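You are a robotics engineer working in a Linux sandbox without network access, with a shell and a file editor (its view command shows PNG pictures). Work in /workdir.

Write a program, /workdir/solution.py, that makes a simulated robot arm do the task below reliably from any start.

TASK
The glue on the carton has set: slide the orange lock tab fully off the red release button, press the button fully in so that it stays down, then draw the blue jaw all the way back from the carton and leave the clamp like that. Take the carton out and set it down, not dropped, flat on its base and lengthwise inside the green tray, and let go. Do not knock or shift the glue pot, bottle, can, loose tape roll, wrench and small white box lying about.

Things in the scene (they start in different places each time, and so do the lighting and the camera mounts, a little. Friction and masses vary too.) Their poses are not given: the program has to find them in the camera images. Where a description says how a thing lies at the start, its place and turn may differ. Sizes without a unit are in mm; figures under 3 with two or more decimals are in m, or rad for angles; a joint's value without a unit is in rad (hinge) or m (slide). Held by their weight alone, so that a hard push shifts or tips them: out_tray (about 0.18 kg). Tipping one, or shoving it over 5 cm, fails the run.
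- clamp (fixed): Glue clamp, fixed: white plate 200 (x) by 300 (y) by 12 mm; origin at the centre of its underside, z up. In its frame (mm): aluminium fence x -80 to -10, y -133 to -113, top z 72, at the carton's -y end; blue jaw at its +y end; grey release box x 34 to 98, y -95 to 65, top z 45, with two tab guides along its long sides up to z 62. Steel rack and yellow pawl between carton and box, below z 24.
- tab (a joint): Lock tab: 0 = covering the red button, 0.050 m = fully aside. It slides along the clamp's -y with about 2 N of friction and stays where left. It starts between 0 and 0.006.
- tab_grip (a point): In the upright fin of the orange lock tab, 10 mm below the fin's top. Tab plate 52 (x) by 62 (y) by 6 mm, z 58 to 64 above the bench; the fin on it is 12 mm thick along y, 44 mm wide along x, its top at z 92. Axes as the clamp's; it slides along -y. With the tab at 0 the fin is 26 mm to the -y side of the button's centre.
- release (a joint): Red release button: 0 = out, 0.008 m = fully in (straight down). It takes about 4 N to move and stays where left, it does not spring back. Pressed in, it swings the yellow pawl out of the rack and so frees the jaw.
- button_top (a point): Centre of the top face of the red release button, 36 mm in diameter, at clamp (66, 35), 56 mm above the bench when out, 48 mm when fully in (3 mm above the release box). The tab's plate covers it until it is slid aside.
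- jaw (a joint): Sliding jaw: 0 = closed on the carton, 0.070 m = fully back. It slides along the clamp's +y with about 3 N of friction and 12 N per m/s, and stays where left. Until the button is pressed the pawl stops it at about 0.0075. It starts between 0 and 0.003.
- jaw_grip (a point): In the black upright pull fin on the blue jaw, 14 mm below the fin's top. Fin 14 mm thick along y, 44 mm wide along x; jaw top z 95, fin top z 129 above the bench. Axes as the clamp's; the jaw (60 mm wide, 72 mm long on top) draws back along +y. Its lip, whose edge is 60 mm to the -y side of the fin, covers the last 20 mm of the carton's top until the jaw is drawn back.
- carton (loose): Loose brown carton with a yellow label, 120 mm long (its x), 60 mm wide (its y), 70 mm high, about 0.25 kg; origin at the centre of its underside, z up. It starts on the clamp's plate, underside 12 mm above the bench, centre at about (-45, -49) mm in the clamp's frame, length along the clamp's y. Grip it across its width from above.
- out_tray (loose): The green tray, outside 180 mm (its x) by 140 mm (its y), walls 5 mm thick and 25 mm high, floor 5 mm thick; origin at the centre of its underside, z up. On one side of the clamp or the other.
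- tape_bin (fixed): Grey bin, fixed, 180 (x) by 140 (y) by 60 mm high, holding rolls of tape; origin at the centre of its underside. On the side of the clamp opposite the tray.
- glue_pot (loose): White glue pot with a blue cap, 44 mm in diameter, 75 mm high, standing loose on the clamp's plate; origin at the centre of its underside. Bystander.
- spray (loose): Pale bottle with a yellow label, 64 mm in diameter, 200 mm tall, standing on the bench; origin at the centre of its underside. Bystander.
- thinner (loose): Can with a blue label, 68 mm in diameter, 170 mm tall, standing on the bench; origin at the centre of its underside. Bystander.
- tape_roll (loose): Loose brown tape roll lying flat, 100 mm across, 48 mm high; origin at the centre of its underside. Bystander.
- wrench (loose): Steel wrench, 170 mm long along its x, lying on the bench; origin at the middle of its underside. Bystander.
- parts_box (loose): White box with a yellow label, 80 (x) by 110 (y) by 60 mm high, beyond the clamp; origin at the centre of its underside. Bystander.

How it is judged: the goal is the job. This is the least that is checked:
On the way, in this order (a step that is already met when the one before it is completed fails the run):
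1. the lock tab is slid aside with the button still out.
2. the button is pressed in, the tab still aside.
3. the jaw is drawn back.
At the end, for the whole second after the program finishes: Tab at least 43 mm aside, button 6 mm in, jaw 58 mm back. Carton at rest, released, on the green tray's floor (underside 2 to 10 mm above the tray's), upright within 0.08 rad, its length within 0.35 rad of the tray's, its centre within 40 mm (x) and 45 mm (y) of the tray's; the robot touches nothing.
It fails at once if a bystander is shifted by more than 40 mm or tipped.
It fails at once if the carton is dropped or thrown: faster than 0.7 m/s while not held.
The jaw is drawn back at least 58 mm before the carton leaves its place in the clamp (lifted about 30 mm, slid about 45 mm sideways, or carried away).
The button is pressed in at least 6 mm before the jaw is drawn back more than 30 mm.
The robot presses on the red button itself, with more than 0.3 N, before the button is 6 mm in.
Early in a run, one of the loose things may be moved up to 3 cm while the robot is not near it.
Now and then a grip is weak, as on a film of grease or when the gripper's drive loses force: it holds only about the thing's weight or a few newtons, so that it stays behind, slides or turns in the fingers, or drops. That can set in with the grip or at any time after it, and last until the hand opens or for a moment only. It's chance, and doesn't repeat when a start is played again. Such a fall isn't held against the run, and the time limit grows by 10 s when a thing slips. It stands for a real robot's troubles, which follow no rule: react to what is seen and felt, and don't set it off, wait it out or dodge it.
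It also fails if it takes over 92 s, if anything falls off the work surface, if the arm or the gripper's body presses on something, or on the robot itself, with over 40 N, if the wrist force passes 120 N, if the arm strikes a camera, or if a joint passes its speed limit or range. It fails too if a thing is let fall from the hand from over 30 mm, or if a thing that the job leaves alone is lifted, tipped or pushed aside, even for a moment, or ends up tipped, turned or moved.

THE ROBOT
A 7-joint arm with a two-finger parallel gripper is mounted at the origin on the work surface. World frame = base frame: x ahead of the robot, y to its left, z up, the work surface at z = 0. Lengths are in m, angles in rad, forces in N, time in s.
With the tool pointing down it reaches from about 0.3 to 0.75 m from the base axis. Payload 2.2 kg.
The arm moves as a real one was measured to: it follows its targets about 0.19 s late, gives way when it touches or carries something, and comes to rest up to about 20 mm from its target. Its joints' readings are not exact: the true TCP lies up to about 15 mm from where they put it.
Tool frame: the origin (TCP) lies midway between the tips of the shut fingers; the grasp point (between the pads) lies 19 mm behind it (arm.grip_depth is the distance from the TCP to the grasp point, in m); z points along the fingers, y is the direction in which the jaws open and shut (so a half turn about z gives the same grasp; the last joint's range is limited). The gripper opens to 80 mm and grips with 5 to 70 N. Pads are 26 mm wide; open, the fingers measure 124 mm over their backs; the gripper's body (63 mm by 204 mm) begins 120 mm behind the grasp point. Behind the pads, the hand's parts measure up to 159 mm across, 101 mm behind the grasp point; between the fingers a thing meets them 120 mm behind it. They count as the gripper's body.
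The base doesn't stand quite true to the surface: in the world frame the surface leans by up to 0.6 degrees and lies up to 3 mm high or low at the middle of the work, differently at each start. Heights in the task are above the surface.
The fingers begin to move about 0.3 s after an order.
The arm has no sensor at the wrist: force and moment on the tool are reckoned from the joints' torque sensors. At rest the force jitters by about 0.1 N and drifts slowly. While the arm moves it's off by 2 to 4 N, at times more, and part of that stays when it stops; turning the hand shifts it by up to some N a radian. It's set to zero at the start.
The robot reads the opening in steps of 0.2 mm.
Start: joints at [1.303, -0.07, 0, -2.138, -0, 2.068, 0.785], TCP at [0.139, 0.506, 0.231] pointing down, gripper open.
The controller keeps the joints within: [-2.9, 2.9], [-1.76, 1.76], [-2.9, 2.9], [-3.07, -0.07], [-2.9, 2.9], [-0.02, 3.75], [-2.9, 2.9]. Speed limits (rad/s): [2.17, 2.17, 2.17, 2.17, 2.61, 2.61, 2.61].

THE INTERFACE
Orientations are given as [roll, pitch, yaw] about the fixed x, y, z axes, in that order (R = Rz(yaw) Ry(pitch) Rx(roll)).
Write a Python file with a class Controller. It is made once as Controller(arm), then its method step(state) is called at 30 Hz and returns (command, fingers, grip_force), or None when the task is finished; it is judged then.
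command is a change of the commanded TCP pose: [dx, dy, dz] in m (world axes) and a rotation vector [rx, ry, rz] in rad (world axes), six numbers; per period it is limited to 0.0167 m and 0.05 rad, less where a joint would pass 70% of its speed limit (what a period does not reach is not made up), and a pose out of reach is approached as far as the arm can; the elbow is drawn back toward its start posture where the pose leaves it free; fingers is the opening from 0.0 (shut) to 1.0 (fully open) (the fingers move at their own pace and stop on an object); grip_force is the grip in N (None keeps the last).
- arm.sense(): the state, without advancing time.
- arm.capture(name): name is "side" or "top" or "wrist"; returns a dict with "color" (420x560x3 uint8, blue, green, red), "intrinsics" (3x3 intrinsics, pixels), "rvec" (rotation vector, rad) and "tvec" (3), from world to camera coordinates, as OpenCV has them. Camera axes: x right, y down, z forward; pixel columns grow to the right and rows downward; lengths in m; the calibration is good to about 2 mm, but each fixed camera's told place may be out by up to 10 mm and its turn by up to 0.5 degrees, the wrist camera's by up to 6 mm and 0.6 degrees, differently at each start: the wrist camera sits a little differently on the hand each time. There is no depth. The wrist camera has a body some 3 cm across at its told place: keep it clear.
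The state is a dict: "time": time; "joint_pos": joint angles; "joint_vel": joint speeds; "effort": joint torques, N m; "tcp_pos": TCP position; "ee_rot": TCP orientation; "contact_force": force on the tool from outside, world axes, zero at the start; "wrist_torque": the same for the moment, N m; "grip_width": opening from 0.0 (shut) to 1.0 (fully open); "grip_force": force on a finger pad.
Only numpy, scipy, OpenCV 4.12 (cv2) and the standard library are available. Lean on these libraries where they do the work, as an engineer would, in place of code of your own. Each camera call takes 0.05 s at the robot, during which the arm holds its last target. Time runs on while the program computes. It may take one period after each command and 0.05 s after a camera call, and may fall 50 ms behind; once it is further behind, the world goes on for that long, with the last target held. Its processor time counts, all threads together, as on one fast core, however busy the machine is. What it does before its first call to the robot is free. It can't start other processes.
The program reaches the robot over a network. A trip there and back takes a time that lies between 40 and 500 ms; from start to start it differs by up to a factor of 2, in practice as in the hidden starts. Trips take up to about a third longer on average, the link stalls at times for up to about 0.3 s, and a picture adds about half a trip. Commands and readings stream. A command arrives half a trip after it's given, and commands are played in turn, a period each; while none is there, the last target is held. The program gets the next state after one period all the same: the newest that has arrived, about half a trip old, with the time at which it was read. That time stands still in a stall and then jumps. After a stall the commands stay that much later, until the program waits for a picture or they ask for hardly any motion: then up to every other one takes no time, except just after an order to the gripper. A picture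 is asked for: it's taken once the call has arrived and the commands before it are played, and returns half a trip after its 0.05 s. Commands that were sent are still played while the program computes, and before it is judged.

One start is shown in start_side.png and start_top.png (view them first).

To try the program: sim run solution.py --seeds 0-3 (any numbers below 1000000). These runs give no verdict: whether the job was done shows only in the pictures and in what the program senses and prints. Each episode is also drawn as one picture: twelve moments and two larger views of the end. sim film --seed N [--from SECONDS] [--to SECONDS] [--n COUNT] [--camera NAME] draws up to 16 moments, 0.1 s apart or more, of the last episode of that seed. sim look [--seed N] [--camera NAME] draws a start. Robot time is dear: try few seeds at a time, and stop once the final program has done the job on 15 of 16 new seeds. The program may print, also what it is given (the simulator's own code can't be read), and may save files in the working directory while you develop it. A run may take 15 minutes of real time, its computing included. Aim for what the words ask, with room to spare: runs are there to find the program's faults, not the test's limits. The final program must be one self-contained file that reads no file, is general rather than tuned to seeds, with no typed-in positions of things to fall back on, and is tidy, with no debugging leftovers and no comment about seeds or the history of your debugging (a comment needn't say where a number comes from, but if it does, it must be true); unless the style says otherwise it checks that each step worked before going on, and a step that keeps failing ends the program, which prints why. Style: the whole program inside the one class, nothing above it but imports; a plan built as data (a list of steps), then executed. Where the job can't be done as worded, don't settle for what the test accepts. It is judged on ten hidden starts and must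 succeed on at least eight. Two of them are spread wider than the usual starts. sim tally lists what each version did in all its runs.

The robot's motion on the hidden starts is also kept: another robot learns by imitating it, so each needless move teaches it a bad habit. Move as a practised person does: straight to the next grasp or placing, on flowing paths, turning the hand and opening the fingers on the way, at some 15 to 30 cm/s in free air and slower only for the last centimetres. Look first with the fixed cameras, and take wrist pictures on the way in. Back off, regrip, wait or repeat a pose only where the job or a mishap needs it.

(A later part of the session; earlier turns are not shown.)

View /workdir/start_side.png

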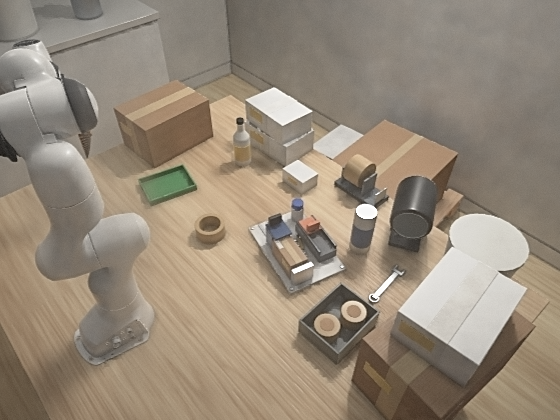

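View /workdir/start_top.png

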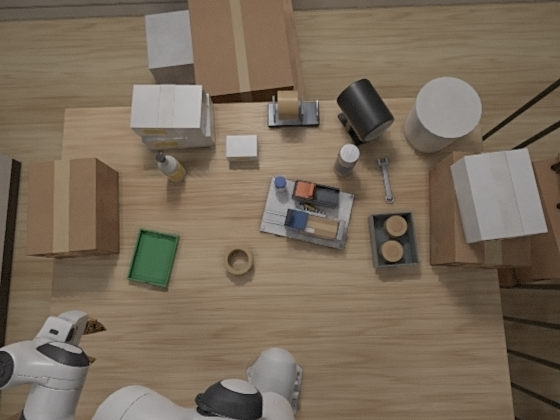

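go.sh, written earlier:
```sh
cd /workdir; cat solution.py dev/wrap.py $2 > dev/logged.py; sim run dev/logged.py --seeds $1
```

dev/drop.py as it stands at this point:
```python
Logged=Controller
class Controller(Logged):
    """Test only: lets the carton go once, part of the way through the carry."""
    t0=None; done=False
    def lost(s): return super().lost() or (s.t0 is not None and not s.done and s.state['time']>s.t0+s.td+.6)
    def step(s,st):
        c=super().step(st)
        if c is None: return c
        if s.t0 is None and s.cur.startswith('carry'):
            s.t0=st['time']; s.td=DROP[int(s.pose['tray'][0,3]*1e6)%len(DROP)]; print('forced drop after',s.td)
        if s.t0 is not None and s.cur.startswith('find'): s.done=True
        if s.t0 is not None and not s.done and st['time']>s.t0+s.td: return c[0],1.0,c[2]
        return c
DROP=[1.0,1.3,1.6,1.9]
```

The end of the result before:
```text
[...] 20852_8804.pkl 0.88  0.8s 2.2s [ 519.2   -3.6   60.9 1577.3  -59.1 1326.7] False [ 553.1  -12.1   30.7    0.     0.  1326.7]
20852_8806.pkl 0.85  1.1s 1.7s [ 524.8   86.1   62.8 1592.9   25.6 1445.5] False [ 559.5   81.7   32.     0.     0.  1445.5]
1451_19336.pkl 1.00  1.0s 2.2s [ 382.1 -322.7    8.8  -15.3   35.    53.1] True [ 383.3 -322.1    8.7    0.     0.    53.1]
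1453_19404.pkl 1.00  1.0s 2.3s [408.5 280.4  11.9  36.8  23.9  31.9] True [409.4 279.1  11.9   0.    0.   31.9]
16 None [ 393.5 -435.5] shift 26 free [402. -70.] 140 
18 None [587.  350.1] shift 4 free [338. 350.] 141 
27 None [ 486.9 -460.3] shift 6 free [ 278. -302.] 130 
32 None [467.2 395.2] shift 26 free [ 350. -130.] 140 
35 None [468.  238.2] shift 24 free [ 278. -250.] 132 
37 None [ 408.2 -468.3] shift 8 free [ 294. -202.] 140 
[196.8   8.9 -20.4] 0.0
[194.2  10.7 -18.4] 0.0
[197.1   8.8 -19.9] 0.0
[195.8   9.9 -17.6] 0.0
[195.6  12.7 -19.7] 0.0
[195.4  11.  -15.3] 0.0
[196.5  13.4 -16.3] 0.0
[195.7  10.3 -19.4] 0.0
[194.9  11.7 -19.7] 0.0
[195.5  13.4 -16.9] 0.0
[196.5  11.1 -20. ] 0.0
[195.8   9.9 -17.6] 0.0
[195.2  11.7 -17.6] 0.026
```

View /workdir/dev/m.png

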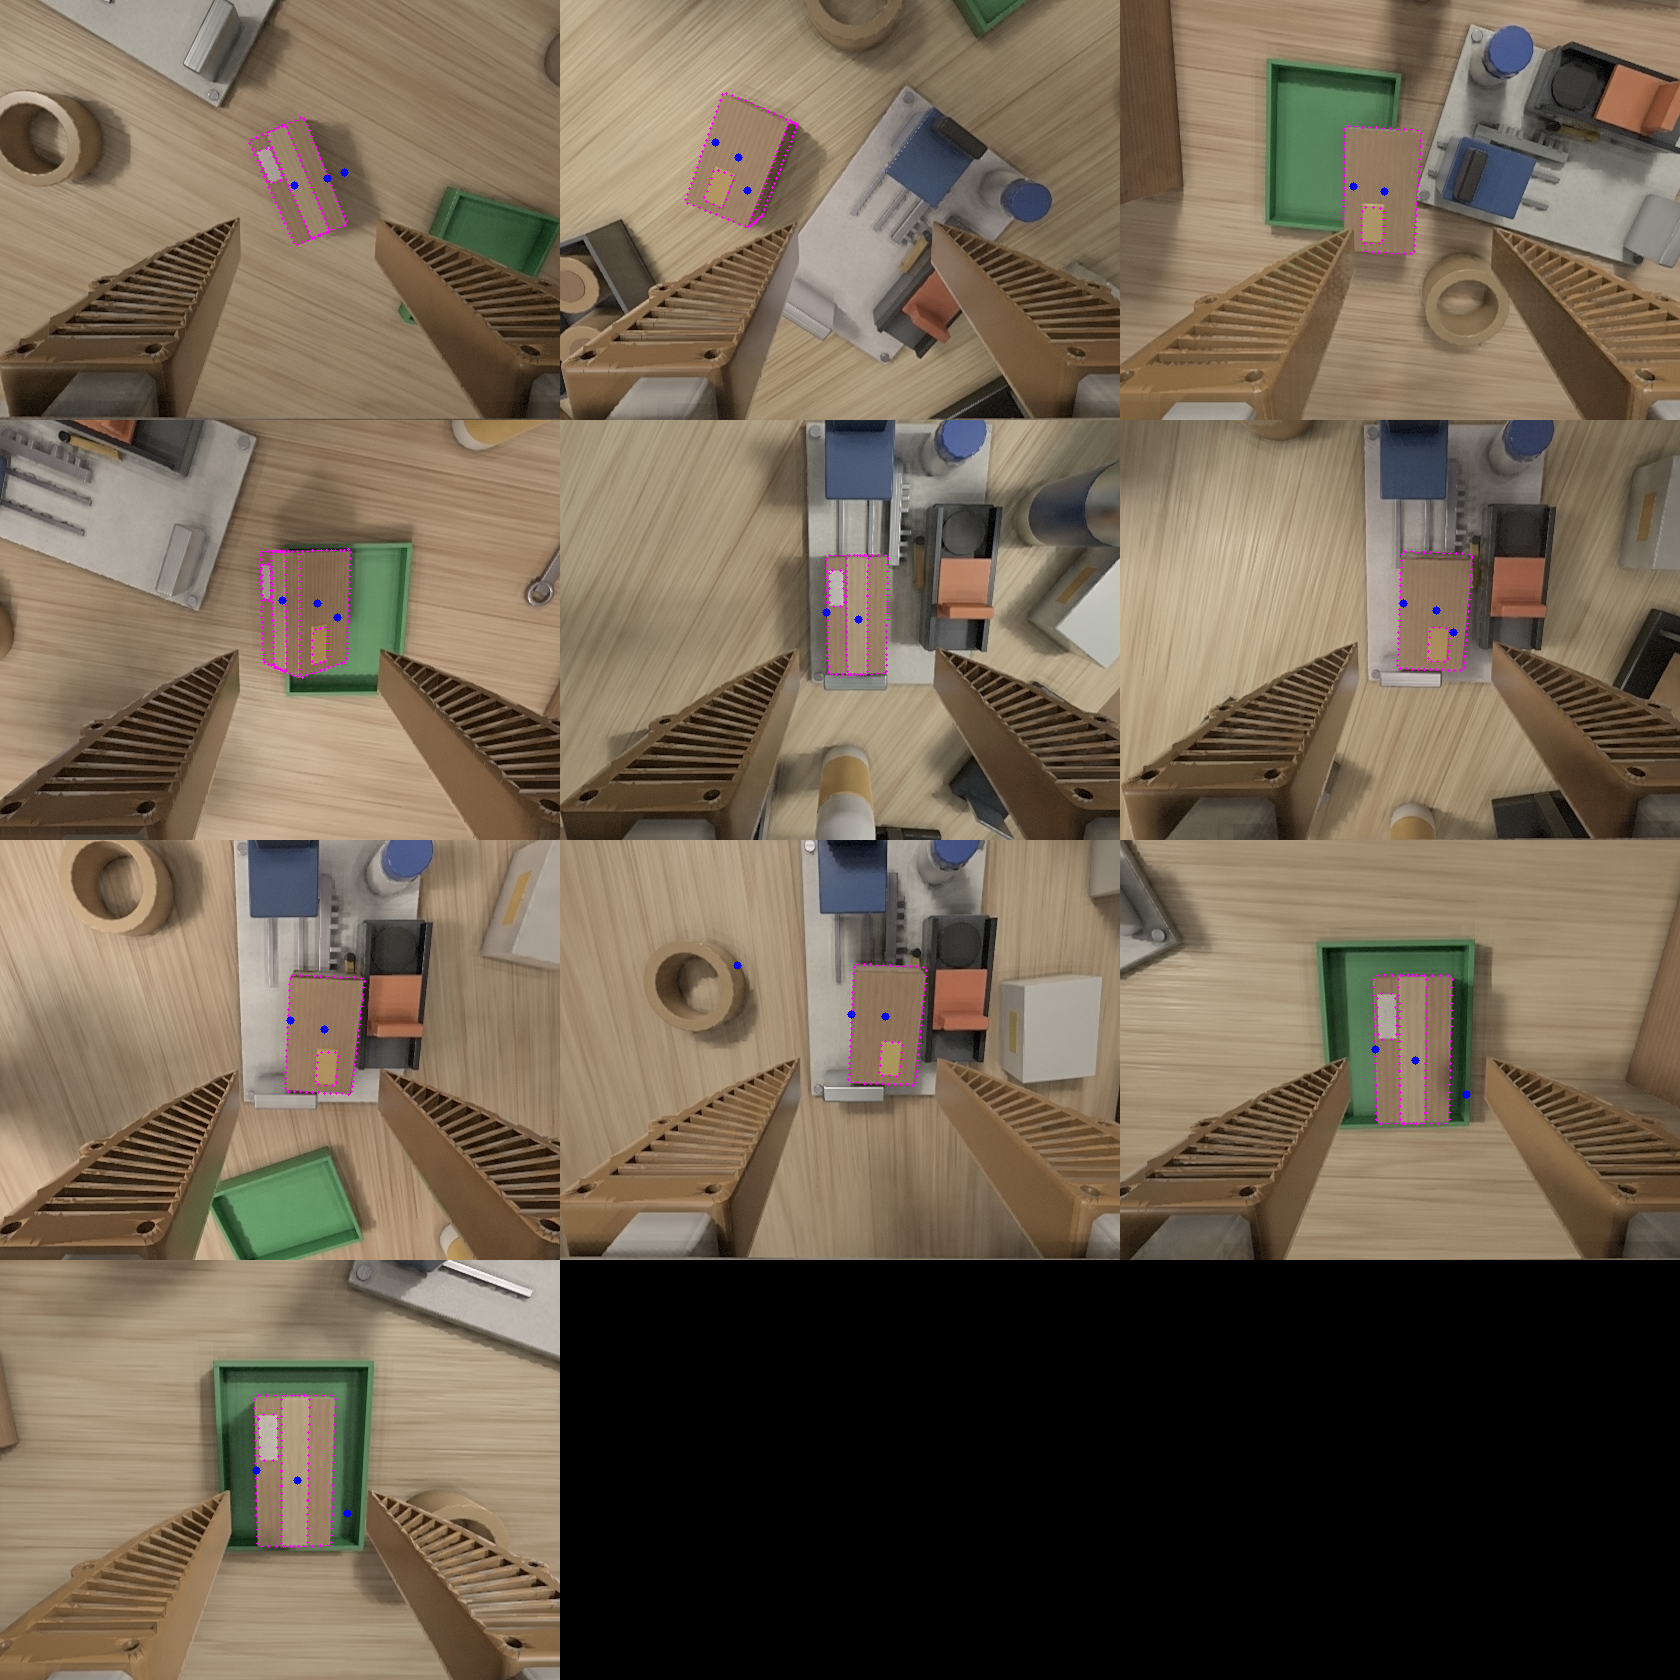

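```bash
cd /workdir; sed -i "s/startswith('carry')/startswith('lift')/; s/DROP\[int(.*%len(DROP)\]/DROP(s)/; s/^DROP=.*/DROP=lambda s:{0:1.0,1:1.3,2:1.6,3:1.6}[int(np.argmin(np.abs(s.pose['clamp'][1,3]-np.array([-.026,.128,.036,.102]))))]/" dev/drop.py; (bash dev/go.sh 4-7 dev/drop.py; bash dev/go.sh 27) > dev/out.txt 2>&1; grep -vE "fit clamp|fit tray top|done (find the cl|reach|slide|press|draw)" dev/out.txt | sed "s/{'tab.*//; s/peaks (.*limit)://"| cut -c1-150
```

```text
seed 4: ran (39.09 s, 2.11 s of it while the program computed)
   {'wrist_N': 15.55, 'joint_speed': 0.42}
  printed:
       fit carton wrist 1.00 cpu 0.04 [585.4 -88.   18.5] [ -23.8   14.9 1876.1] d [ 1.1 -1.6  2.3]
    12.2 done grip the carton None 
    forced drop after 1.0
    13.0 done lift the carton None 
    13.8 done carry the carton to the tray it slipped out of the fingers 
    13.8 s: could not carry the carton to the tray: it slipped out of the fingers.
       best 0.95 [404.  -9.  39.] [-1.57  0.04 -2.86]
       fit tray wrist 0.00 cpu 0.00 [389.6 244.1   6.5] [ 0.5 -0.  -8.5] d [0. 0. 0.]
    14.8 done find the carton again None 
       fit carton wrist 0.94 cpu 0.03 [400.8  -9.7  37.8] [-1567.5    25.  -2846.4] d [-3.5 -1.1 -0.8]
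    19.1 done grip the carton None 
    19.6 done lift the carton None 
       fit carton wrist 0.92 cpu 0.05 [395.  -28.2 127.3] [-1575.5    37.  -3024.2] d [-0.4  0.1 -0.1]
       fit tray wrist 0.98 cpu 0.05 [390.8 249.2  12. ] [-0.7  1.6 -4.1] d [1.2 5.1 5.6]
    22.1 done lay the toppled carton on free bench None 
       fit carton wrist 0.92 cpu 0.08 [398.2 -84.4  37.6] [-1575.4     6.2  2844.1] d [ 0.5 -0.4 -0.4]
    26.8 done tip the carton onto its base None 
       best 0.87 [403. -80.   8.] [-0.01  0.01  2.83]
       fit tray wrist 1.00 cpu 0.05 [392.8 244.7  16.6] [ 0.2  2.8 -7.3] d [ 2.  -4.5  4.5]
    28.8 done find the carton again None 
       fit carton wrist 0.91 cpu 0.06 [402.7 -78.1   7.8] [ -10.3    8.3 2839.6] d [-0.1  1.6  0.2]
    32.0 done grip the carton None 
    32.6 done lift the carton None 
       fit carton wrist 0.82 cpu 0.07 [378.8 181.1  99.8] [ -15.8    7.1 3089. ] d [0.7 0.6 0.6]
       fit tray wrist 1.00 cpu 0.05 [389.7 252.6  14.6] [ -0.3   3.3 -10.1] d [-3.1  8.  -1.9]
    34.1 done carry the carton to the tray None 
       fit carton wrist 0.92 cpu 0.06 [390.8 253.5  15.5] [ -20.8  -13.6 3127.6] d [-0.   0.8  2.7]
       fit tray wrist 1.00 cpu 0.06 [389.1 255.4  13. ] [ 1.2  2.4 -5.2] d [-0.6  2.7 -1.6]
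    37.3 done set the carton down None 
    37.3 s: the clamp is open and the carton stands in the tray.
    /workdir/data/run_22331_1931.pkl [ 32.  12. -45.] [17. -4.  5.] shift 0.0
seed 5: ran (25.66 s, 1.21 s of it while the program computed)
   {'wrist_N': 17.56, 'joint_speed': 0.32}
  printed:
       fit carton wrist 0.98 cpu 0.04 [523.7  80.9  17.3] [  -8.4    8.4 1487. ] d [-2.4 -1.8  0.2]
    11.9 done grip the carton None 
    forced drop after 1.3
    12.5 done lift the carton None 
    13.8 done carry the carton to the tray it slipped out of the fingers 
    13.8 s: could not carry the carton to the tray: it slipped out of the fingers.
       best 0.88 [ 440. -136.    3.] [0.01 0.02 0.83]
       fit tray wrist 0.98 cpu 0.04 [ 431.4 -394.7    7.3] [   -0.4    -0.3 -2943.7] d [-0.1 -6.3 -1. ]
    15.1 done find the carton again None 
       fit carton wrist 0.88 cpu 0.03 [ 440.1 -135.2    2.1] [  4.7  32.1 831.6] d [ 0.5  0.9 -1.2]
    18.6 done grip the carton None 
    19.2 done lift the carton None 
       fit carton wrist 0.91 cpu 0.05 [ 417.4 -317.4   92.7] [-18.9  17.8 375.8] d [3.2 0.6 1.4]
       fit tray wrist 1.00 cpu 0.04 [ 434.  -396.9    3.6] [   -1.3    -0.6 -2941.9] d [ 2.6 -2.2 -3.7]
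    20.4 done carry the carton to the tray None 
       fit carton wrist 0.97 cpu 0.08 [ 432.9 -397.4    8. ] [  2.3  29.  204.1] d [-0.2 -0.6  1.3]
       fit tray wrist 1.00 cpu 0.08 [ 433.  -397.3    6.6] [   -1.5    -0.1 -2941.5] d [-1.  -0.4  3. ]
    23.6 done set the carton down None 
    23.6 s: the clamp is open and the carton stands in the tray.
    /workdir/data/run_22293_1930.pkl [ 21.  22. -37.] [ 7. -1.  5.] shift 0.0
seed 6: ran (18.83 s, 1.19 s of it while the program computed)
   {'wrist_N': 17.46, 'joint_speed': 0.26}
  printed:
       fit carton wrist 0.97 cpu 0.03 [521.4  -5.8  18.6] [ -22.6    6.  1369.6] d [ 4.5 -4.   2. ]
    12.2 done grip the carton None 
    forced drop after 1.6
    12.8 done lift the carton None 
       fit carton wrist 0.91 cpu 0.03 [ 457.3 -198.5  119.5] [-53.6 -11.5 445.9] d [ 1.3 -0.8  1.1]
       fit tray wrist 1.00 cpu 0.03 [ 460.5 -269.7    8.2] [ -0.3  -0.4 180.3] d [-0.9 -7.5  1. ]
    14.3 done carry the carton to the tray None 
    14.4 done set the carton down it slipped out of the fingers 
    14.4 s: could not set the carton down: it slipped out of the fingers.
       best 1.00 [ 462. -245.   19.] [-0.    0.02  0.26]
       fit tray wrist 1.00 cpu 0.04 [ 458.5 -268.7   15.6] [ -2.   -0.9 189.3] d [-2.1  1.   7.4]
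    15.8 done find the carton again None 
    15.8 s: the clamp is open and the carton stands in the tray.
    /workdir/data/run_22282_1933.pkl [ 27.   0. -26.] [14.  3.  5.] shift 0.0
seed 7: ran (43.64 s, 4.9 s of it while the program computed)
   {'wrist_N': 42.73, 'joint_speed': 0.71}
  printed:
       fit carton wrist 1.00 cpu 0.04 [458.6  61.6  19.6] [   9.5   -0.2 1418.3] d [-0.2  1.1  1.7]
    11.4 done grip the carton None 
    forced drop after 1.6
    12.3 done lift the carton None 
    13.6 done carry the carton to the tray it slipped out of the fingers 
    13.6 s: could not carry the carton to the tray: it slipped out of the fingers.
       best 0.65 [534. -44.  38.] [-0.94  0.01  3.03]
       best 0.65 [317. 277.  59.] [1.27 0.02 2.13]
       fit tray wrist 1.00 cpu 0.03 [478.9 370.3   7.9] [  -0.6    0.4 3073.2] d [ 3.7  4.4 -1.4]
    17.1 done find the carton again None 
       fit carton wrist 0.70 cpu 0.04 [314.  286.4  43.3] [1270.2  -16.9 2139.8] d [ -3.5   9.1 -15.2]
    20.9 done grip the carton None 
    21.3 done lift the carton None 
       fit carton wrist 0.46 cpu 0.05 [277.  -60.8 114.5] [1491.     5.2 2515. ] d [-3.   6.3  0.6]
       best 0.49 [278. -69.  90.] [1.51 0.04 2.52]
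       fit tray wrist 0.00 cpu 0.00 [478.9 370.3   7.9] [  -0.6    0.4 3073.2] d [0. 0. 0.]
    25.7 done lay the toppled carton on free bench None 
       fit carton wrist 0.17 cpu 0.08 [ 281.8 -144.8   41.3] [1539.2  -22.  2624.4] d [-2.1 -5.3 -0.4]
    26.3 done tip the carton onto its base it is not where it was 
    26.3 s: could not tip the carton onto its base: it is not where it was.
       best 0.96 [309. -51.  73.] [-3.14 -0.02  2.62]
       fit tray wrist 0.00 cpu 0.00 [478.9 370.3   7.9] [  -0.6    0.4 3073.2] d [0. 0. 0.]
    27.7 done find the carton again None 
       fit carton wrist 0.95 cpu 0.06 [312.9 -50.6  73.4] [3132.4  -33.9 2621.7] d [4.  0.7 0.2]
    30.3 done grip the carton a fingertip came down on something 
    30.3 s: could not grip the carton: a fingertip came down on something.
       best 0.88 [318. -31.  76.] [ 3.12 -0.    2.48]
       fit tray wrist 0.97 cpu 0.04 [477.  370.8   7.9] [  -0.6    0.  3088.7] d [-1.8  0.5  0. ]
    31.9 done find the carton again None 
       fit carton wrist 0.91 cpu 0.05 [320.6 -30.3  75.5] [3115.5   -0.8 2480.5] d [ 2.3  1.2 -0.7]
    34.2 done grip the carton a fingertip came down on something 
    34.2 s: could not grip the carton: a fingertip came down on something.
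       best 0.90 [324. -12.  76.] [3.13 0.   2.31]
       fit tray wrist 1.00 cpu 0.06 [481.9 370.9   9.4] [  -2.    -0.5 3069.1] d [4.8 0.1 1.5]
    35.9 done find the carton again None 
       fit carton wrist 0.98 cpu 0.06 [325.9 -10.9  75.5] [3115.3   -3.9 2309.9] d [ 1.7  1.1 -0.4]
    39.0 done grip the carton the fingers closed on nothing 
    39.0 s: could not grip the carton: the fingers closed on nothing.
       best 0.92 [338. -12.  74.] [3.13 0.01 2.14]
       fit tray wrist 0.97 cpu 0.07 [482.2 371.6  10.4] [  -3.    -0.6 3071. ] d [0.3 0.7 1. ]
    40.9 done find the carton again None 
    Giving up: 5 tries to grip the carton have not got the job done.
    /workdir/data/run_22353_1932.pkl [ 27.  28. -41.] [ 6. -0.  6.] shift 0.0
seed 4 drawn, picture: /workdir/pics/film_32_4.png
seed 5 drawn, picture: /workdir/pics/film_32_5.png
seed 6 drawn, picture: /workdir/pics/film_32_6.png
seed 7 drawn, picture: /workdir/pics/film_32_7.png
4 run
seed 27: ran (19.02 s, 0.12 s of it while the program computed)
   {'wrist_N': 19.08, 'joint_speed': 0.36}
  printed:
       fit carton wrist 0.99 cpu 0.06 [ 459.9 -116.7   18.1] [ 14.3   3.  890.5] d [ 4.7 -3.   1.1]
    12.0 done grip the carton None 
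    12.6 done lift the carton None 
       fit carton wrist 0.88 cpu 0.05 [ 476.9 -394.6  110.8] [ 15.4 -26.8  66.8] d [ 1.8  0.8 -0.1]
       fit tray wrist 1.00 cpu 0.05 [ 488.9 -480.6    5.5] [   0.5    0.1 3047.3] d [ 1.3 -2.3 -3. ]
    14.2 done carry the carton to the tray None 
       fit carton wrist 0.97 cpu 0.04 [ 490.8 -454.2   13. ] [  20.2   28.9 -106.4] d [-1.3 -0.   2.5]
       fit tray wrist 1.00 cpu 0.04 [ 488.3 -479.6   10.1] [   0.8   -1.  3046.3] d [-0.6  1.   4.6]
    17.2 done set the carton down None 
    17.2 s: the clamp is open and the carton stands in the tray.
    /workdir/data/run_22409_6174.pkl [ 19.  34. -41.] [-3.  1.  5.] shift 0.026
seed 27 drawn, picture: /workdir/pics/film_33_27.png
1 run
```

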